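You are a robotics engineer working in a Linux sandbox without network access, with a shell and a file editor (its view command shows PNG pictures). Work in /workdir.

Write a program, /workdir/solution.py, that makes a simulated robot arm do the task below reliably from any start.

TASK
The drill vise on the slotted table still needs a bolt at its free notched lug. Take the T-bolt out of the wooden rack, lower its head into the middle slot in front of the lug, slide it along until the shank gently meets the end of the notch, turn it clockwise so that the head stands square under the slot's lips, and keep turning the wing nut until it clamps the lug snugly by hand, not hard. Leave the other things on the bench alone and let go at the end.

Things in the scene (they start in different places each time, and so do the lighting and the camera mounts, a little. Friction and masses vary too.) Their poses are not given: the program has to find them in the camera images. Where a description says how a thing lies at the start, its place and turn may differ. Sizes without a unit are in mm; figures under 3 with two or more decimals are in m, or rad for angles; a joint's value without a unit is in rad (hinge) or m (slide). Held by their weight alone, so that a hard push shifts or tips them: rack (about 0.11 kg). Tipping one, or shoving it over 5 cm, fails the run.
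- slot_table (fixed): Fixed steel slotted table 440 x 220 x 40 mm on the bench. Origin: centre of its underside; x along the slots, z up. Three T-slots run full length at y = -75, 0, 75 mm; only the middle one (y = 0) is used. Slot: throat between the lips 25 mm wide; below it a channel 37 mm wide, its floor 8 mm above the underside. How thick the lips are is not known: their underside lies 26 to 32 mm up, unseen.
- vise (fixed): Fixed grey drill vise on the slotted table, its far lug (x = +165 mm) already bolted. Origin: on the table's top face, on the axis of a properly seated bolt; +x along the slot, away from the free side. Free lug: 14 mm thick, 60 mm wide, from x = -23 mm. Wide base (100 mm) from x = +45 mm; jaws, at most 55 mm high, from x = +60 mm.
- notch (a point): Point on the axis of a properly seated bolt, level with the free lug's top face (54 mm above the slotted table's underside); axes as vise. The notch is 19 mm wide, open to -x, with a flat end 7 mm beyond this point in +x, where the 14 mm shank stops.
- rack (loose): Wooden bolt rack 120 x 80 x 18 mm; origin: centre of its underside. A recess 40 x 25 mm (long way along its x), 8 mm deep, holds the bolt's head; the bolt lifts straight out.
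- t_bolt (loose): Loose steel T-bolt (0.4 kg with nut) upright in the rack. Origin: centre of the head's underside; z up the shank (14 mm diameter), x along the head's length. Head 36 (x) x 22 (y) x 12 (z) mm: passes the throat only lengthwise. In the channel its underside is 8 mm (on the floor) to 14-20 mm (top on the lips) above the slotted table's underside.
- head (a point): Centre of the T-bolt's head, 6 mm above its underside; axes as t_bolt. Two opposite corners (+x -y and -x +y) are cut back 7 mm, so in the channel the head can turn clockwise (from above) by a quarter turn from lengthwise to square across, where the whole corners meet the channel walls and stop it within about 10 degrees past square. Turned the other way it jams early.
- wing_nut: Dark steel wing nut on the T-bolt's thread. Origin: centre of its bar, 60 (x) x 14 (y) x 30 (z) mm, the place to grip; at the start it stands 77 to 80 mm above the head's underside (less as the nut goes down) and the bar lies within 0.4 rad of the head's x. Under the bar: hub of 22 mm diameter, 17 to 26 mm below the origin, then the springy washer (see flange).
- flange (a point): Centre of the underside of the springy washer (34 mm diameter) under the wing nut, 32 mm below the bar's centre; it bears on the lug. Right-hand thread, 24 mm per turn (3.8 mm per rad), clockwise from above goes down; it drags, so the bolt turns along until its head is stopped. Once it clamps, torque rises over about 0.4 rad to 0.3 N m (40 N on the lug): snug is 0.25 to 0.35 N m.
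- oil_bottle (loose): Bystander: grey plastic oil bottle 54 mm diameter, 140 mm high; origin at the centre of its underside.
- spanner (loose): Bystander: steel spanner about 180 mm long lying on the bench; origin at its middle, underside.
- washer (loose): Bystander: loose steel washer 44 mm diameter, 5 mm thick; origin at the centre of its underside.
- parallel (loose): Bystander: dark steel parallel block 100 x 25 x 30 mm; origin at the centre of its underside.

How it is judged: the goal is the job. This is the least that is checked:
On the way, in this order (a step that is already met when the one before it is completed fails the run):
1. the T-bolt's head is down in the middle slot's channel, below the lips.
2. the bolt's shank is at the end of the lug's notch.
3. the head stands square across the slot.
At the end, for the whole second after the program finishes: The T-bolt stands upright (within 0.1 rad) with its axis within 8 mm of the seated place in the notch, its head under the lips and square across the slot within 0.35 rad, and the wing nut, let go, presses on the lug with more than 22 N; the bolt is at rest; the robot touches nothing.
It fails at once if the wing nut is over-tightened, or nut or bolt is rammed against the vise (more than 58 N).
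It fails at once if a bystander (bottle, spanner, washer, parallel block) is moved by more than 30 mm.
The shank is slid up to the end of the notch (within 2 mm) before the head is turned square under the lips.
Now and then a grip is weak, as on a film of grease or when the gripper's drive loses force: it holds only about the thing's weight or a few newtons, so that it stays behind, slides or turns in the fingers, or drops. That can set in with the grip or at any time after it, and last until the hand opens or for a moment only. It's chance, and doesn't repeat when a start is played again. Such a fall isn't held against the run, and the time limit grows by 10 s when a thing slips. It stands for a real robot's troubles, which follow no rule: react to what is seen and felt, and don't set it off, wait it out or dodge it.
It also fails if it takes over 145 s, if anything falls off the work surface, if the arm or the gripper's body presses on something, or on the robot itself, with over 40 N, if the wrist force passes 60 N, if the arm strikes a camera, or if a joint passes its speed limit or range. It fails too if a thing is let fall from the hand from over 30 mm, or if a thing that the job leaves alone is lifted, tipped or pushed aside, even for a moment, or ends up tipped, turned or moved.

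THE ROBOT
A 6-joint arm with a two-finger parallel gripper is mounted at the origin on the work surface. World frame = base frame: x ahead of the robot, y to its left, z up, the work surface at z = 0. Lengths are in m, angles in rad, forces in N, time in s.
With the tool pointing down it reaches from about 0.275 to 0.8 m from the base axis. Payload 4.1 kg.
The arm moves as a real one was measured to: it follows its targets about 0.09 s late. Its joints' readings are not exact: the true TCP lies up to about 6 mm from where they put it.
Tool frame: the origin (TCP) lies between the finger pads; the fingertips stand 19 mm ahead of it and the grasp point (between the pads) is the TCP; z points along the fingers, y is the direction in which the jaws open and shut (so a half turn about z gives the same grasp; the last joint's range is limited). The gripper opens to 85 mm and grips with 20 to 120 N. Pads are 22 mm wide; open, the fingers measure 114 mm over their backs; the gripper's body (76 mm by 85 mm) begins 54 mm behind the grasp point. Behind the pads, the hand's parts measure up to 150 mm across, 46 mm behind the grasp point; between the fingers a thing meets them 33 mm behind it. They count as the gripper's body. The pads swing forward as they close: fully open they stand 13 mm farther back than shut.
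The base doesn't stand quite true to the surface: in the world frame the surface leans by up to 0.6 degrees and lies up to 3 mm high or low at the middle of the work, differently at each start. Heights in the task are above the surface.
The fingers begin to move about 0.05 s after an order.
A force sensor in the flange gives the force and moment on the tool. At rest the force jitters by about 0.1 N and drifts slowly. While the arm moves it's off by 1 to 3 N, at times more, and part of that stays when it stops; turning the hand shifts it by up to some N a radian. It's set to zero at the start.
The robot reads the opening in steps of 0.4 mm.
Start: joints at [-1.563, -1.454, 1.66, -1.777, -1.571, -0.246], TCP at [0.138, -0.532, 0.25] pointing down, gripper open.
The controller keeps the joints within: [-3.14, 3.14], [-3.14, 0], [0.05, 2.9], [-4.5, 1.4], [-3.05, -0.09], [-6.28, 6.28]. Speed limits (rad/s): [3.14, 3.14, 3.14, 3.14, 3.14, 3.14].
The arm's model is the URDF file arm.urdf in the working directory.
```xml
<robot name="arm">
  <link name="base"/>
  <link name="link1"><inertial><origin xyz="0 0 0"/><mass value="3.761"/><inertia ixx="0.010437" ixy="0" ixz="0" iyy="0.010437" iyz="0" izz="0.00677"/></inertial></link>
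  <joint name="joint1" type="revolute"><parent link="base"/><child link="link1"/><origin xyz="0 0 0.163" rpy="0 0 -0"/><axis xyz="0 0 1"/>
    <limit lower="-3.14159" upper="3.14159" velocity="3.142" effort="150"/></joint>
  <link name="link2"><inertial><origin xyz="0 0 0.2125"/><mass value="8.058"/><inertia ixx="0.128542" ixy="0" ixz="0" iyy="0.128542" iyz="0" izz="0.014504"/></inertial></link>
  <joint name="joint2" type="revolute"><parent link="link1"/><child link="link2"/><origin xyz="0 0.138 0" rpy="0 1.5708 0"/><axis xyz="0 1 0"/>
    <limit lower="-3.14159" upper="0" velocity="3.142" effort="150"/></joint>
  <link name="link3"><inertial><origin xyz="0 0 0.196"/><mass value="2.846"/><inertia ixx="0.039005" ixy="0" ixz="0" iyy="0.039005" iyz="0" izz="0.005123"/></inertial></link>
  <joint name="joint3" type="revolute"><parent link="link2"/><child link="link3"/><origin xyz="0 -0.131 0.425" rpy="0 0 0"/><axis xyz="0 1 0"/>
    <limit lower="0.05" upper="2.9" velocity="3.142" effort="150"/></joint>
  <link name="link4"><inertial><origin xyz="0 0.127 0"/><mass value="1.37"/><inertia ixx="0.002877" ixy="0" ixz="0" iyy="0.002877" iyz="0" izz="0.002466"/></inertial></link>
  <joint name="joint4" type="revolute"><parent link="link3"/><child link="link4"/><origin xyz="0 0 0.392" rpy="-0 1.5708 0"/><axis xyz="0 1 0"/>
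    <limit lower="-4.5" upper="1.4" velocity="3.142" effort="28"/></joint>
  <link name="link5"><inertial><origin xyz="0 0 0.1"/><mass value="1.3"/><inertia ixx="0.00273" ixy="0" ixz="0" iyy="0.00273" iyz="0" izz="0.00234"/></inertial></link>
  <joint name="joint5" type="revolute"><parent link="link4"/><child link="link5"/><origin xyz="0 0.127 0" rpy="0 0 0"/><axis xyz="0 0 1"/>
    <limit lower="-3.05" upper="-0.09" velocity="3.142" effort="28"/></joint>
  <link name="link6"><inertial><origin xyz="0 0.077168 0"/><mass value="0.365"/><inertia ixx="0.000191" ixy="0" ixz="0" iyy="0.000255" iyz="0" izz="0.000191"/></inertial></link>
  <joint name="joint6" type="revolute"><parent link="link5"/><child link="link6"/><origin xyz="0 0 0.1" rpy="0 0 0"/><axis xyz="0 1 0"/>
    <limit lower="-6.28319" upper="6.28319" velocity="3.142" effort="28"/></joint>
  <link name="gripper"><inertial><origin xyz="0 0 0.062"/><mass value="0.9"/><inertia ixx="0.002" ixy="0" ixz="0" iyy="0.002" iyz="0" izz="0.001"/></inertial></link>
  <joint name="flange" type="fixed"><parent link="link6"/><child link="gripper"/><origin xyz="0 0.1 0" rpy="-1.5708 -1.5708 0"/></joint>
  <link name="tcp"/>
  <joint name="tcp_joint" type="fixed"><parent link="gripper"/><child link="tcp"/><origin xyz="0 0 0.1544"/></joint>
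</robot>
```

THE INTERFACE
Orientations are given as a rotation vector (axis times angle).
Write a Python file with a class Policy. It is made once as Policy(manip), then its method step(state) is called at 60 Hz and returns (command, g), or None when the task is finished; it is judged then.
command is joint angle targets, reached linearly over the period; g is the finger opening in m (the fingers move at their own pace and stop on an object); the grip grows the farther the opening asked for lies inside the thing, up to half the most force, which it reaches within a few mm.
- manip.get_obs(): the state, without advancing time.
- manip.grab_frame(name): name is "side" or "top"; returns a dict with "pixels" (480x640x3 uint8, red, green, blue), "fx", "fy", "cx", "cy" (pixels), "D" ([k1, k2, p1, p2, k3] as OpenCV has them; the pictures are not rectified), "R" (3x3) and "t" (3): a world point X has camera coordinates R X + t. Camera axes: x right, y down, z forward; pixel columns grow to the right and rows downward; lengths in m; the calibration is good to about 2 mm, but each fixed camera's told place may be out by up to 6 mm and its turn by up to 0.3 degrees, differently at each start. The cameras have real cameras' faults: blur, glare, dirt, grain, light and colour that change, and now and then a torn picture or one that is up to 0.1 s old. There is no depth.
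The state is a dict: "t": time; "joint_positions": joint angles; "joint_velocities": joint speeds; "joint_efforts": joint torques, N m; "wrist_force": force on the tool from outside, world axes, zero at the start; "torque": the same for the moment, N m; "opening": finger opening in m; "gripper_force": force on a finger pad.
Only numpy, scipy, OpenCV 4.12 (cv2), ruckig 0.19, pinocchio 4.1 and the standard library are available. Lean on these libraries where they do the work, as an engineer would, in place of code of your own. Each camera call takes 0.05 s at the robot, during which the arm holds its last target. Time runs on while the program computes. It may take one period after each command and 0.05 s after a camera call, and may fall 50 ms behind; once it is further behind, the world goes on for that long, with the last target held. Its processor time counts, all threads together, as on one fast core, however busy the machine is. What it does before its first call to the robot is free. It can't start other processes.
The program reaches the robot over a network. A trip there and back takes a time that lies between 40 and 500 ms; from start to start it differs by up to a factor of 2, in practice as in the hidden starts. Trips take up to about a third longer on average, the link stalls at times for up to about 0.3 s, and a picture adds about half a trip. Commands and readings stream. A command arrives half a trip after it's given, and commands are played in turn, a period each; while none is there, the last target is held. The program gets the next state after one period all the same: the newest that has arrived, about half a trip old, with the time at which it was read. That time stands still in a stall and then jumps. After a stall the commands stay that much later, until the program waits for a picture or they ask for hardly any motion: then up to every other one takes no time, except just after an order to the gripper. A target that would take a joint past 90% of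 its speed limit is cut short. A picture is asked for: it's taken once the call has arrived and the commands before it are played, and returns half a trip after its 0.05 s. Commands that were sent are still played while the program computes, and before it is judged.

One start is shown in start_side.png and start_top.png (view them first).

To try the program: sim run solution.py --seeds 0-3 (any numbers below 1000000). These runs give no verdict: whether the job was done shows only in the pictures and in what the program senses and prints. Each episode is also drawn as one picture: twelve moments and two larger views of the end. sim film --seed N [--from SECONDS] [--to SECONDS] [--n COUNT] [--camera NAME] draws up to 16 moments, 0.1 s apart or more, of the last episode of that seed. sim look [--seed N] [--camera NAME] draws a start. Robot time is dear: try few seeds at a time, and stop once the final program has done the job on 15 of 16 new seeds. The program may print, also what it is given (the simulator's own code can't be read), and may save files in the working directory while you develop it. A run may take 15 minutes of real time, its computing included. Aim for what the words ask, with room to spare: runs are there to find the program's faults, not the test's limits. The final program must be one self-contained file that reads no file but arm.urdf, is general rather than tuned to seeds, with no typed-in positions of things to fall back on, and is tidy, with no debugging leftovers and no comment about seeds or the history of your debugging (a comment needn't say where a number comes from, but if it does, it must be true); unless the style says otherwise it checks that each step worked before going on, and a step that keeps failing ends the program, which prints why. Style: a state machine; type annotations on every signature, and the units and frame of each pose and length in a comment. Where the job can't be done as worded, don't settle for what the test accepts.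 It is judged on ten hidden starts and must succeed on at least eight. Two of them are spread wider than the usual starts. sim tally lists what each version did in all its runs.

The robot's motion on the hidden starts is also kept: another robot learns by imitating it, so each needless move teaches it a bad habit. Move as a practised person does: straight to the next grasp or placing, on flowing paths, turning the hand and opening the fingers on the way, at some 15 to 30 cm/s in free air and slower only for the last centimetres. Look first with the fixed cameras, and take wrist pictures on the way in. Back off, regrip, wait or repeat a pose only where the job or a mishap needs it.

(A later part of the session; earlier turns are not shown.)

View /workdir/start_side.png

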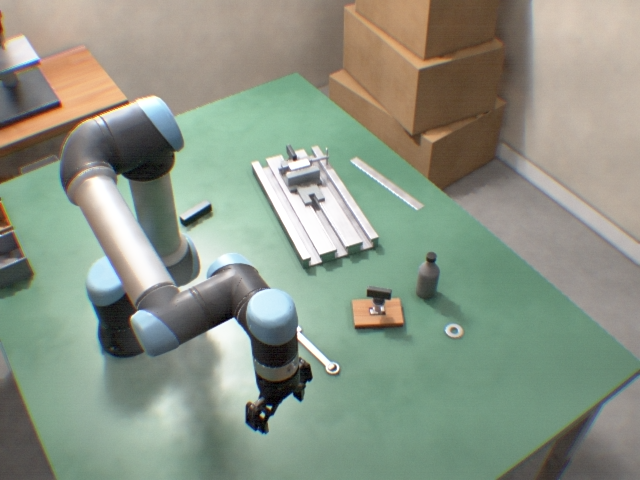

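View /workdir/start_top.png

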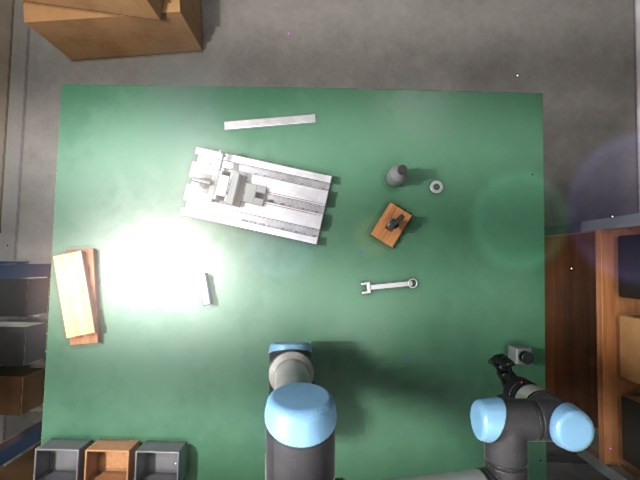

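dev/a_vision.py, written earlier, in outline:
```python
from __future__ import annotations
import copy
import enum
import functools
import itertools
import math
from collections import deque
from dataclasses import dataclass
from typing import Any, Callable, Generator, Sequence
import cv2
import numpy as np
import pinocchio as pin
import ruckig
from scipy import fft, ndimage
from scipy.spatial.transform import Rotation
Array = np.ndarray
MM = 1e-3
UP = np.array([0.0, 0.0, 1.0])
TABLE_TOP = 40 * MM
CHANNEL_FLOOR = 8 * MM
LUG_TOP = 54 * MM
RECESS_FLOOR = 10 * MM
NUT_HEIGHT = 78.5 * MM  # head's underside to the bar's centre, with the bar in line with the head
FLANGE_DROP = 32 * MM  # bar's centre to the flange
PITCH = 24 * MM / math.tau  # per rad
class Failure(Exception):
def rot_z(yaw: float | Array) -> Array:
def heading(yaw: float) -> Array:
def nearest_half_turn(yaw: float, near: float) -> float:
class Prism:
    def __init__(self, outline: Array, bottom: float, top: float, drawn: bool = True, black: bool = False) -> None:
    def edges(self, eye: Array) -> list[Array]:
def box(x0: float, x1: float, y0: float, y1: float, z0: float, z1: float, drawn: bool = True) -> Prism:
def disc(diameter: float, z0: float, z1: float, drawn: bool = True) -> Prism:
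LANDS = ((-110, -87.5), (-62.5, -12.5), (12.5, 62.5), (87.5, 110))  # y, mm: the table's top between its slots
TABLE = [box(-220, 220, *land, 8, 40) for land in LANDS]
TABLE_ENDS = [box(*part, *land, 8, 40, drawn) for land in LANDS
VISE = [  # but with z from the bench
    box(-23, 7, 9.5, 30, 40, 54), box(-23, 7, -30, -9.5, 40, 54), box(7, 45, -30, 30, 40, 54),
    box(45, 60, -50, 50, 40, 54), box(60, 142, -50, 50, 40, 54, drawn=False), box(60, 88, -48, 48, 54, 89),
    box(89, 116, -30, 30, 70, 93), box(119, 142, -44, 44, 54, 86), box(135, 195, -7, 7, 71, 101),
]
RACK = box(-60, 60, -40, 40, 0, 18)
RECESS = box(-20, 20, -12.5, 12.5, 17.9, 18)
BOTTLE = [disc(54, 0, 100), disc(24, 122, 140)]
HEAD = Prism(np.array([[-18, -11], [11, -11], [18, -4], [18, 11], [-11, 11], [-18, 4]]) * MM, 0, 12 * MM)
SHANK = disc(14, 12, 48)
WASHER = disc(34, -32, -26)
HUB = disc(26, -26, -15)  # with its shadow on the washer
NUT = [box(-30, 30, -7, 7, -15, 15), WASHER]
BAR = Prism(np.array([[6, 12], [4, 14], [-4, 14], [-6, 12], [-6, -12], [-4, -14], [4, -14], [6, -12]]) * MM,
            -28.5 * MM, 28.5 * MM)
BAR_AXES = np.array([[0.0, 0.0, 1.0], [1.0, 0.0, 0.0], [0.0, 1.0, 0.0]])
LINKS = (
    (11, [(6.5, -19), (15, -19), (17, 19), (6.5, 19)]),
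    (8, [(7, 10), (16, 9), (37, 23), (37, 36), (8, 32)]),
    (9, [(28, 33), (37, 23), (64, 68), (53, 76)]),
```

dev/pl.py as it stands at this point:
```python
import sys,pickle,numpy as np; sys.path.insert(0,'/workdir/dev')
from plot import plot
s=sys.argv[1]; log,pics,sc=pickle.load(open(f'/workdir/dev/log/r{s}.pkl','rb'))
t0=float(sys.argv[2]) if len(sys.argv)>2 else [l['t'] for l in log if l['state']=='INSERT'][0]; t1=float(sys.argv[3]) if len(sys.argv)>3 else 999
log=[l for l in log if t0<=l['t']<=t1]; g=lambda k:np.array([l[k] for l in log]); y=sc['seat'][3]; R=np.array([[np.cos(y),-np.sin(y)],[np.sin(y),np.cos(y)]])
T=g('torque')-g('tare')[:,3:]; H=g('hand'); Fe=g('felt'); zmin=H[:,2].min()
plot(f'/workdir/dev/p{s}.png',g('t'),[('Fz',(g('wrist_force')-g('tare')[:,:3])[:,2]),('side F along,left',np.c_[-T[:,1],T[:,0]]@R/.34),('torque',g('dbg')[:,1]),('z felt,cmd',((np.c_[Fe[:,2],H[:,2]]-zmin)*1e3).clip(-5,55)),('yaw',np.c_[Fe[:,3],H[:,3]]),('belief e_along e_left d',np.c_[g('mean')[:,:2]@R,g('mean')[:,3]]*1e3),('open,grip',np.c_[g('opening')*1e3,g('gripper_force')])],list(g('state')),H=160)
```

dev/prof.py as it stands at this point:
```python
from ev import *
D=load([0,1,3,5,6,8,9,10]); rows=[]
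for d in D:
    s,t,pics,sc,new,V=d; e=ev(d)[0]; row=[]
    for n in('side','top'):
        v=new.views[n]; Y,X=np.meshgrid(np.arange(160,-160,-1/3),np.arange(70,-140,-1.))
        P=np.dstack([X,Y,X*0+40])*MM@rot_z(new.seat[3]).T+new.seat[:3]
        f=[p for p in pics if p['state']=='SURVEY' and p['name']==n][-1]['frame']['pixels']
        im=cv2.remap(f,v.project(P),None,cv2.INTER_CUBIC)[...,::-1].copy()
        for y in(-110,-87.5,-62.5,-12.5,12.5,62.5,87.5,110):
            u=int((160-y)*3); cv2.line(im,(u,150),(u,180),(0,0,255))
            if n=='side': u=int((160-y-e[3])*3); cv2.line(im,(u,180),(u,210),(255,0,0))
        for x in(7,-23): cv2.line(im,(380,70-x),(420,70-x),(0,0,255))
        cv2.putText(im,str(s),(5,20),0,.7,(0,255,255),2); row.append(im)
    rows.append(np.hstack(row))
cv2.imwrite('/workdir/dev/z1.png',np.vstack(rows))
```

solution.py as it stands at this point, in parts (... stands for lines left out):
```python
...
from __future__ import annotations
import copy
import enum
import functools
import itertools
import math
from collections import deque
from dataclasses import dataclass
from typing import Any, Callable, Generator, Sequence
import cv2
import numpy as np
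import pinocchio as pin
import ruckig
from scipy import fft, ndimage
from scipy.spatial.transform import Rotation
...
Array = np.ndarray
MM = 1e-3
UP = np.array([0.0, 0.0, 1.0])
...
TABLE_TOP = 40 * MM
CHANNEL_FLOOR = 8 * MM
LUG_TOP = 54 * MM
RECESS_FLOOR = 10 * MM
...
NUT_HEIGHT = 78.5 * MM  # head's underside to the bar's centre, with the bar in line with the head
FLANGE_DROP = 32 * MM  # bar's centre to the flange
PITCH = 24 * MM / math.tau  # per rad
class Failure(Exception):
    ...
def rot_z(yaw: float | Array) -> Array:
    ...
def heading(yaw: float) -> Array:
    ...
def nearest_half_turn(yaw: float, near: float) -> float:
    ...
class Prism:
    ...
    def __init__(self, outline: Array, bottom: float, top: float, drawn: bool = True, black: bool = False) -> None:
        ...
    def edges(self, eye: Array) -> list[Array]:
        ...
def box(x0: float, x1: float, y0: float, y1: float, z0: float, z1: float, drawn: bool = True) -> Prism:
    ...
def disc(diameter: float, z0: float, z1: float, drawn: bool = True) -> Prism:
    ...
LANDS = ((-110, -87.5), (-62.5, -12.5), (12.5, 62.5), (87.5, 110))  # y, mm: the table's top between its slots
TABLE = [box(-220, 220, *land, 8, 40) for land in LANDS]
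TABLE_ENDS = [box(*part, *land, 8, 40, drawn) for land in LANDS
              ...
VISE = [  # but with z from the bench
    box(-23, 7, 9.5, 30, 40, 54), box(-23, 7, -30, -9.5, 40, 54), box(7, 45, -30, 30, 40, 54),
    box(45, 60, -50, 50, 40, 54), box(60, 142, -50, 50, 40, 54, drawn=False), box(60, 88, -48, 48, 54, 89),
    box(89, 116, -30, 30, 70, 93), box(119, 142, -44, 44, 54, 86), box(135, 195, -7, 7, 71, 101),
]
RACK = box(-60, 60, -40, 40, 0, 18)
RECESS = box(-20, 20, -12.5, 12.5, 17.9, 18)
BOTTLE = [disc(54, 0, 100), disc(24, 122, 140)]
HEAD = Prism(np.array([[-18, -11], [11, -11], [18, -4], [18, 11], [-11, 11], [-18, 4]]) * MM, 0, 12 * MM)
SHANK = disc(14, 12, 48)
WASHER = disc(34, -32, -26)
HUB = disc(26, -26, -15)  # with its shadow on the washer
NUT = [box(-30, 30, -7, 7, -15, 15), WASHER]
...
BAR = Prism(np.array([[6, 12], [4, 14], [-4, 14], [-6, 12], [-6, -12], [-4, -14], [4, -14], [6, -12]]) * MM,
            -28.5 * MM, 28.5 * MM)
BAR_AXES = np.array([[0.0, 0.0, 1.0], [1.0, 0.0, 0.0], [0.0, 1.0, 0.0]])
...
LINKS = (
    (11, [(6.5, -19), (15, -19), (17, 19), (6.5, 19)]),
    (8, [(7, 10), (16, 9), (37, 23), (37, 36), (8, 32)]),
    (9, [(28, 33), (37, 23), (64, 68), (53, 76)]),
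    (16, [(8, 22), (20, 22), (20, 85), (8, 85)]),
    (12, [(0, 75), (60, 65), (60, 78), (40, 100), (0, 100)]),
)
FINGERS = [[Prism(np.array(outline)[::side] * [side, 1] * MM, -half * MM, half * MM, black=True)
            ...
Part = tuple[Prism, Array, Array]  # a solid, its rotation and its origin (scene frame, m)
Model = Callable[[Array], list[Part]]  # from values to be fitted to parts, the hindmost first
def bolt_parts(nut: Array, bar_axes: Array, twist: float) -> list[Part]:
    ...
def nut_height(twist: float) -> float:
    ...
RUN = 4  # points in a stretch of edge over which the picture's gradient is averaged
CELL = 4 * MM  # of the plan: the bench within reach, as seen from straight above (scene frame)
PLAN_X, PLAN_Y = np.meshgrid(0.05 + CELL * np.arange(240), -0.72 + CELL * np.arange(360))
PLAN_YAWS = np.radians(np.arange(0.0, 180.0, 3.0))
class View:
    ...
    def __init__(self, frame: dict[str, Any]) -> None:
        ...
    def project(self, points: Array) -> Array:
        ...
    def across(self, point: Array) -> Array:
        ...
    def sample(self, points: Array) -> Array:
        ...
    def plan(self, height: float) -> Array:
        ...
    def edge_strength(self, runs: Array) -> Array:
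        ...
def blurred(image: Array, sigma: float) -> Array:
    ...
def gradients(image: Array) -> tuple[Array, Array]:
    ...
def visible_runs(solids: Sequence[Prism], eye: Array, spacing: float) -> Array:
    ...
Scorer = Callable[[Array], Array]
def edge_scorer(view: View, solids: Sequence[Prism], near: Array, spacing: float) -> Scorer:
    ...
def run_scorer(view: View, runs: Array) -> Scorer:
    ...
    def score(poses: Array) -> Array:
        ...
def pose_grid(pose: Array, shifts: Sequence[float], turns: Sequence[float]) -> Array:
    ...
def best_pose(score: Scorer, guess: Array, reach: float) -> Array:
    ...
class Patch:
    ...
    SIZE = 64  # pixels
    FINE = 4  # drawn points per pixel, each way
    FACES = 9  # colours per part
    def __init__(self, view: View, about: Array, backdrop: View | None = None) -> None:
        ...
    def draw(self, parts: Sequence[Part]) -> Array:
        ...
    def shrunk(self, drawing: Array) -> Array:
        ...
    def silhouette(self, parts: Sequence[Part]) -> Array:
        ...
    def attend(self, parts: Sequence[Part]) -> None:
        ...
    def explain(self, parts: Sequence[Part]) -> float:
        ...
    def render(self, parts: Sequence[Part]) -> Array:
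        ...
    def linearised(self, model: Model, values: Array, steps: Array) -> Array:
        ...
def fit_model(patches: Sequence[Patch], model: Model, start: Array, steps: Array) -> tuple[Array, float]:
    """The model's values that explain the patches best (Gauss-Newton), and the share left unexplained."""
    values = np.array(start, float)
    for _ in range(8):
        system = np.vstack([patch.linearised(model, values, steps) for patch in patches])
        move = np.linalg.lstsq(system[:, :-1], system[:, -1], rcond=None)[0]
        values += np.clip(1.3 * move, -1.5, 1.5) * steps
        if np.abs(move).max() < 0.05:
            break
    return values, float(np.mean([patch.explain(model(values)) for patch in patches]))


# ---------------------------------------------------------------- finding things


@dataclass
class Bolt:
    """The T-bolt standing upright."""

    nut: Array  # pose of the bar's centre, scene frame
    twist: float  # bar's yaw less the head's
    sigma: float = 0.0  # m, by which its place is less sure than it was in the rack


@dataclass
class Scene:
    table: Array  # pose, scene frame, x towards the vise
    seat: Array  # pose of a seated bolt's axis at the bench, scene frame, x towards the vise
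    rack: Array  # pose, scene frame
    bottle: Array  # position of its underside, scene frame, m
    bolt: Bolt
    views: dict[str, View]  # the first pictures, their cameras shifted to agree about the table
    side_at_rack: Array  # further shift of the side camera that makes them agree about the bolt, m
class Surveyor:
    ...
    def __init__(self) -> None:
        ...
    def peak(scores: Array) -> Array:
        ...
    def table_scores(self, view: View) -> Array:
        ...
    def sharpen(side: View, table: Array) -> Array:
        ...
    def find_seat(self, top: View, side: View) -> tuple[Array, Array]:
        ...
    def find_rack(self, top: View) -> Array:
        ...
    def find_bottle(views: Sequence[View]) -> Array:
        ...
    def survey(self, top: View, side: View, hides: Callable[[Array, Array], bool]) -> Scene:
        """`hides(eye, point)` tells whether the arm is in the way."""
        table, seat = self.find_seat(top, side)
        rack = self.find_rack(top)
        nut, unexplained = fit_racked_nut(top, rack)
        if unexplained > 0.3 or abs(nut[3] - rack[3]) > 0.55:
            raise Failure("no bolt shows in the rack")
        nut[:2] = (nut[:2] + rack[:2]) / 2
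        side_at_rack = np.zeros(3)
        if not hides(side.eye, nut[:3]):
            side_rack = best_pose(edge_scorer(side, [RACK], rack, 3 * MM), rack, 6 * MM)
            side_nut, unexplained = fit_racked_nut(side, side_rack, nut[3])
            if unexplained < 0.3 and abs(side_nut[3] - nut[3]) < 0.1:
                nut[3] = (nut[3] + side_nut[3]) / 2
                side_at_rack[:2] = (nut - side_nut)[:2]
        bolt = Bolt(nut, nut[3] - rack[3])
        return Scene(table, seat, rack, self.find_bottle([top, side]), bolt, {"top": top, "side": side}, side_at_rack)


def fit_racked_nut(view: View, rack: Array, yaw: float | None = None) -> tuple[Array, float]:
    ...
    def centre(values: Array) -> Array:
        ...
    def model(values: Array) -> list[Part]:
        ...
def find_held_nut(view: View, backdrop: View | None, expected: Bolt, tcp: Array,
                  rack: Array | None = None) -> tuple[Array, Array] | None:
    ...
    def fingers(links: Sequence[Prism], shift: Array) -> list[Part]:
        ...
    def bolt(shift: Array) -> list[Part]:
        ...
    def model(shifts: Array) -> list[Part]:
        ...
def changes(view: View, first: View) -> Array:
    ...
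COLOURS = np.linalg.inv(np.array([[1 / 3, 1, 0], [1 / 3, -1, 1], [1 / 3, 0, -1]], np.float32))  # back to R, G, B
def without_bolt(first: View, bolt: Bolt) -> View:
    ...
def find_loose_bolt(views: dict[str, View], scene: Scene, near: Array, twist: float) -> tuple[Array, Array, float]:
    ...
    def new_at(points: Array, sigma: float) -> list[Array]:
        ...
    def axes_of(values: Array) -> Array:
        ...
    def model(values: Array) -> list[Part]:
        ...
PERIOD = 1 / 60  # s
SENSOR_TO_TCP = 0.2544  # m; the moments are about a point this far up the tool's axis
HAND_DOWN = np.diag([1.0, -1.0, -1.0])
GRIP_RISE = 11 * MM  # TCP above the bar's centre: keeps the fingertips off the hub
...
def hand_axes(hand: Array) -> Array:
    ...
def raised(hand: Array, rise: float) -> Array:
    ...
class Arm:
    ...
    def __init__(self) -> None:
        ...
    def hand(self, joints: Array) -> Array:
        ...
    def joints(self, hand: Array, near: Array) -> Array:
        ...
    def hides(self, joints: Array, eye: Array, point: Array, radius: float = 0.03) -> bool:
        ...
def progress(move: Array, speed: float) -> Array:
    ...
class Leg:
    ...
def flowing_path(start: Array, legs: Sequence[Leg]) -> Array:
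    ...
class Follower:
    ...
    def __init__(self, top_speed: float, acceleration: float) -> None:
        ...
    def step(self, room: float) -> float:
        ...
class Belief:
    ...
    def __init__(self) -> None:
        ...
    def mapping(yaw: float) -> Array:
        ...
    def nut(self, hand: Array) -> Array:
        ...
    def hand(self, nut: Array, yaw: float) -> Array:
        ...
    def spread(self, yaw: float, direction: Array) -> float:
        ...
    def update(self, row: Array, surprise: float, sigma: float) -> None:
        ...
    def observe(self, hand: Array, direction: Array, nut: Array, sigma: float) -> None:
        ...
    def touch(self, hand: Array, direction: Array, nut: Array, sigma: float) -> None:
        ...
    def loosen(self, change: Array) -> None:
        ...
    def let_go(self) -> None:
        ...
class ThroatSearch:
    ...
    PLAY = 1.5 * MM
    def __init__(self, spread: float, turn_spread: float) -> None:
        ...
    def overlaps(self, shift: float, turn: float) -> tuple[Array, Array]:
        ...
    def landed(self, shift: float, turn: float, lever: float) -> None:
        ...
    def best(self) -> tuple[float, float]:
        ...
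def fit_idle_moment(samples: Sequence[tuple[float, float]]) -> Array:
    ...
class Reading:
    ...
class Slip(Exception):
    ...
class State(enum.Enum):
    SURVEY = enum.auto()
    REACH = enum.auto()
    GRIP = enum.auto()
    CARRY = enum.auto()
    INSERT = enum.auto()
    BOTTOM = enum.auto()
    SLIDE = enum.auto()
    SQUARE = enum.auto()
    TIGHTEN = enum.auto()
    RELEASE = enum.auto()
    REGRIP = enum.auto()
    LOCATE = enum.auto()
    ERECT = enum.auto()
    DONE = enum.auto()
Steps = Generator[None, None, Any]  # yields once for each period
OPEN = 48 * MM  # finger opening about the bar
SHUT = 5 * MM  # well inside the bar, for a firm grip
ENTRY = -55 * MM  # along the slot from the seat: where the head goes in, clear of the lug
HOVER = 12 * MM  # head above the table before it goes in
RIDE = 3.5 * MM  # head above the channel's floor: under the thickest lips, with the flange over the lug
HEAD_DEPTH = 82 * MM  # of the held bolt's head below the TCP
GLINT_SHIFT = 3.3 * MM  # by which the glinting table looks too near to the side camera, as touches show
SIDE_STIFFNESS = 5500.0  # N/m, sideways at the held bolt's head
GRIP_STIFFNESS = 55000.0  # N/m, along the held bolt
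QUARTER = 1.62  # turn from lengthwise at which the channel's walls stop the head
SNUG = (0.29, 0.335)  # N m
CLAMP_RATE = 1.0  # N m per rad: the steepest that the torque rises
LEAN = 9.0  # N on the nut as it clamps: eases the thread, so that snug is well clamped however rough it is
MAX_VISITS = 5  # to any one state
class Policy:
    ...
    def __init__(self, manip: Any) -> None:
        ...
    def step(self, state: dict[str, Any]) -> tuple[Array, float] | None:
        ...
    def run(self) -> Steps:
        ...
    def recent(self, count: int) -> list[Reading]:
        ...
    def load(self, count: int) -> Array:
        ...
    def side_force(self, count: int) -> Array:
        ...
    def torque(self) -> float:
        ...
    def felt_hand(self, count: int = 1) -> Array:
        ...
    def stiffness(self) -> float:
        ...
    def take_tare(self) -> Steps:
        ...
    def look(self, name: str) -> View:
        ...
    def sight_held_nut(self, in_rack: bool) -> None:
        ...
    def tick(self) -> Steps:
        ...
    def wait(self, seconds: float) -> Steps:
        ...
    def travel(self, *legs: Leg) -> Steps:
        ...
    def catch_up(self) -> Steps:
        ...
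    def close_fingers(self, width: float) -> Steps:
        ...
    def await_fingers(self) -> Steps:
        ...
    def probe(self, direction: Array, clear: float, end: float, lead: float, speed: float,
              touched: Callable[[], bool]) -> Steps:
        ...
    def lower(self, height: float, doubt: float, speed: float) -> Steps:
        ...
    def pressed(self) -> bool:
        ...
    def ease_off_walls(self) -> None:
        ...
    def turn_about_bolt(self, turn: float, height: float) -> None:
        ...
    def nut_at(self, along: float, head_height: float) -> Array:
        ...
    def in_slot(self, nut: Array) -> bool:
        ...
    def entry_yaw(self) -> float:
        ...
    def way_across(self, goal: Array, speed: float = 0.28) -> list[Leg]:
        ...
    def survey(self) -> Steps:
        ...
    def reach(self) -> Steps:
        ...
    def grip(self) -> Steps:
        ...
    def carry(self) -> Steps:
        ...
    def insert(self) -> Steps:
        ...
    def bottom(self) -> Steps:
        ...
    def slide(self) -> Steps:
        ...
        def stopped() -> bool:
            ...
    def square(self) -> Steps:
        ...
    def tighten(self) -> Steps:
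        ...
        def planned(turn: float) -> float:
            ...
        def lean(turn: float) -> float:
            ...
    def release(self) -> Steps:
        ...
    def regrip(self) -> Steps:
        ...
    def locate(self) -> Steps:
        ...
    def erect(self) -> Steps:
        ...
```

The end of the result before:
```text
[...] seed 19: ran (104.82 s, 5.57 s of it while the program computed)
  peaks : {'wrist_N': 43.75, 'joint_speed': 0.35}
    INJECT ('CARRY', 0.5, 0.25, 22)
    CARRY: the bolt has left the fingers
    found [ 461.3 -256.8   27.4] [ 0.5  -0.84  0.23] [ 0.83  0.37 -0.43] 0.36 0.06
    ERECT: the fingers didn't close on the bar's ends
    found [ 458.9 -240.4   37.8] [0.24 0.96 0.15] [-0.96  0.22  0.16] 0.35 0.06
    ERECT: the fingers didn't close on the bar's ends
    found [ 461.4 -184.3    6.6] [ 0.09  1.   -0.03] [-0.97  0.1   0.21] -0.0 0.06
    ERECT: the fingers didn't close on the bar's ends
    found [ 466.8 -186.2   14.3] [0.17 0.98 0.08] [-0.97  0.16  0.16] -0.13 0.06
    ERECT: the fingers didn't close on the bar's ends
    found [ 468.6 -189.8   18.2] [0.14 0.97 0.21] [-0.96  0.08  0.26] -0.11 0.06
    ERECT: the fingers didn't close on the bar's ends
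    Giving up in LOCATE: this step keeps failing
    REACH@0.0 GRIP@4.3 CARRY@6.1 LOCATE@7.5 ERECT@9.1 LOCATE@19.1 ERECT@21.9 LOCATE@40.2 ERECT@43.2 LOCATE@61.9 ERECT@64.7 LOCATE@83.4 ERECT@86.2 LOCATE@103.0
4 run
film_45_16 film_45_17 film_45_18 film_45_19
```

```bash
cd /workdir; cat > dev/loose.py <<'E'
import sys,pickle,time; sys.path.insert(0,'/workdir/dev')
import a_vision as A; from a_vision import *
np.set_printoptions(precision=2,suppress=True,linewidth=200)
S=Surveyor(); ims=[]
for s in sys.argv[1:]:
    log,pics,sc=pickle.load(open(f'/workdir/dev/log/{s}.pkl','rb'))
    top,side=[View(p['frame']) for p in pics if p['state']=='SURVEY'][-2:]
    new=S.survey(top,side,lambda e,p:not sc['side_at_rack'].any())
    L=[p for p in pics if p['state']=='LOCATE']
    for i in range(0,min(len(L),6),2):
        V={p['name']:View(p['frame']) for p in L[i:i+2]}
        for n in V: V[n].eye=new.views[n].eye.copy()
        j=L[i]['i']
        while log[j-1]['state']=='LOCATE': j-=1
        t=time.process_time()
        try: nut,ax,tw=find_loose_bolt(V,new,log[j]['felt'][:3],new.bolt.twist)
        except Failure as e: print(s,e); v,ax=A.find_loose_bolt.dbg[3][0]; nut=v[:3]; tw=0
        print(s,nut*1e3,ax[:,2],ax[:,0],np.array(A.find_loose_bolt.dbg[4]),round(time.process_time()-t,1))
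        for p in L[i:i+2]:
            P=Patch(V[p['name']],nut-.03*ax[:,2]); f=(P.draw(bolt_parts(nut,ax,tw)).astype(int)+8)//9; f=cv2.resize(f,(384,384),interpolation=0)
            im=cv2.resize(p['frame']['pixels'][P.corner[1]:,P.corner[0]:,::-1][:64,:64],(384,384),interpolation=cv2.INTER_CUBIC)
            im[1:,1:][(f[1:,1:]!=f[:-1,1:])|(f[1:,1:]!=f[1:,:-1])]=(0,0,255); im=im[32:-32,32:-32].copy(); cv2.putText(im,s,(5,20),0,.6,(0,255,255),2); ims.append(im)
while len(ims)%6: ims.append(ims[0]*0)
cv2.imwrite('/workdir/dev/z1.png',np.vstack([np.hstack(ims[i:i+6]) for i in range(0,len(ims),6)]))
E
for s in 17 18 19; do cp dev/log/r$s.pkl dev/log/d$s.pkl; done; python dev/loose.py d17 d18 d19; sim film --seed 16 --from 7 --to 46 --n 16 --camera side
```

View /workdir/dev/z1.png

View /workdir/pics/film_45_16.png

```text
d17 [647.28 -88.34  45.81] [ 0.88 -0.48  0.05] [0.47 0.87 0.16] [0.12 0.16] 3.6
d18 [ 492.86 -185.36   52.51] [0.36 0.71 0.61] [-0.82  0.56 -0.15] [0.04 0.17] 3.7
d19 [ 468.54 -185.19   12.74] [0.21 0.98 0.03] [-0.97  0.2   0.11] [0.06 0.07] 3.0
d19 [ 455.34 -299.14  -18.24] [-0.25 -0.93 -0.26] [ 0.94 -0.3   0.17] [0.08 0.12] 3.5
d19 [ 477.66 -187.57   14.16] [0.2  0.96 0.17] [-0.98  0.19  0.12] [0.05 0.08] 3.7
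picture: /workdir/pics/part_0_16.png
```

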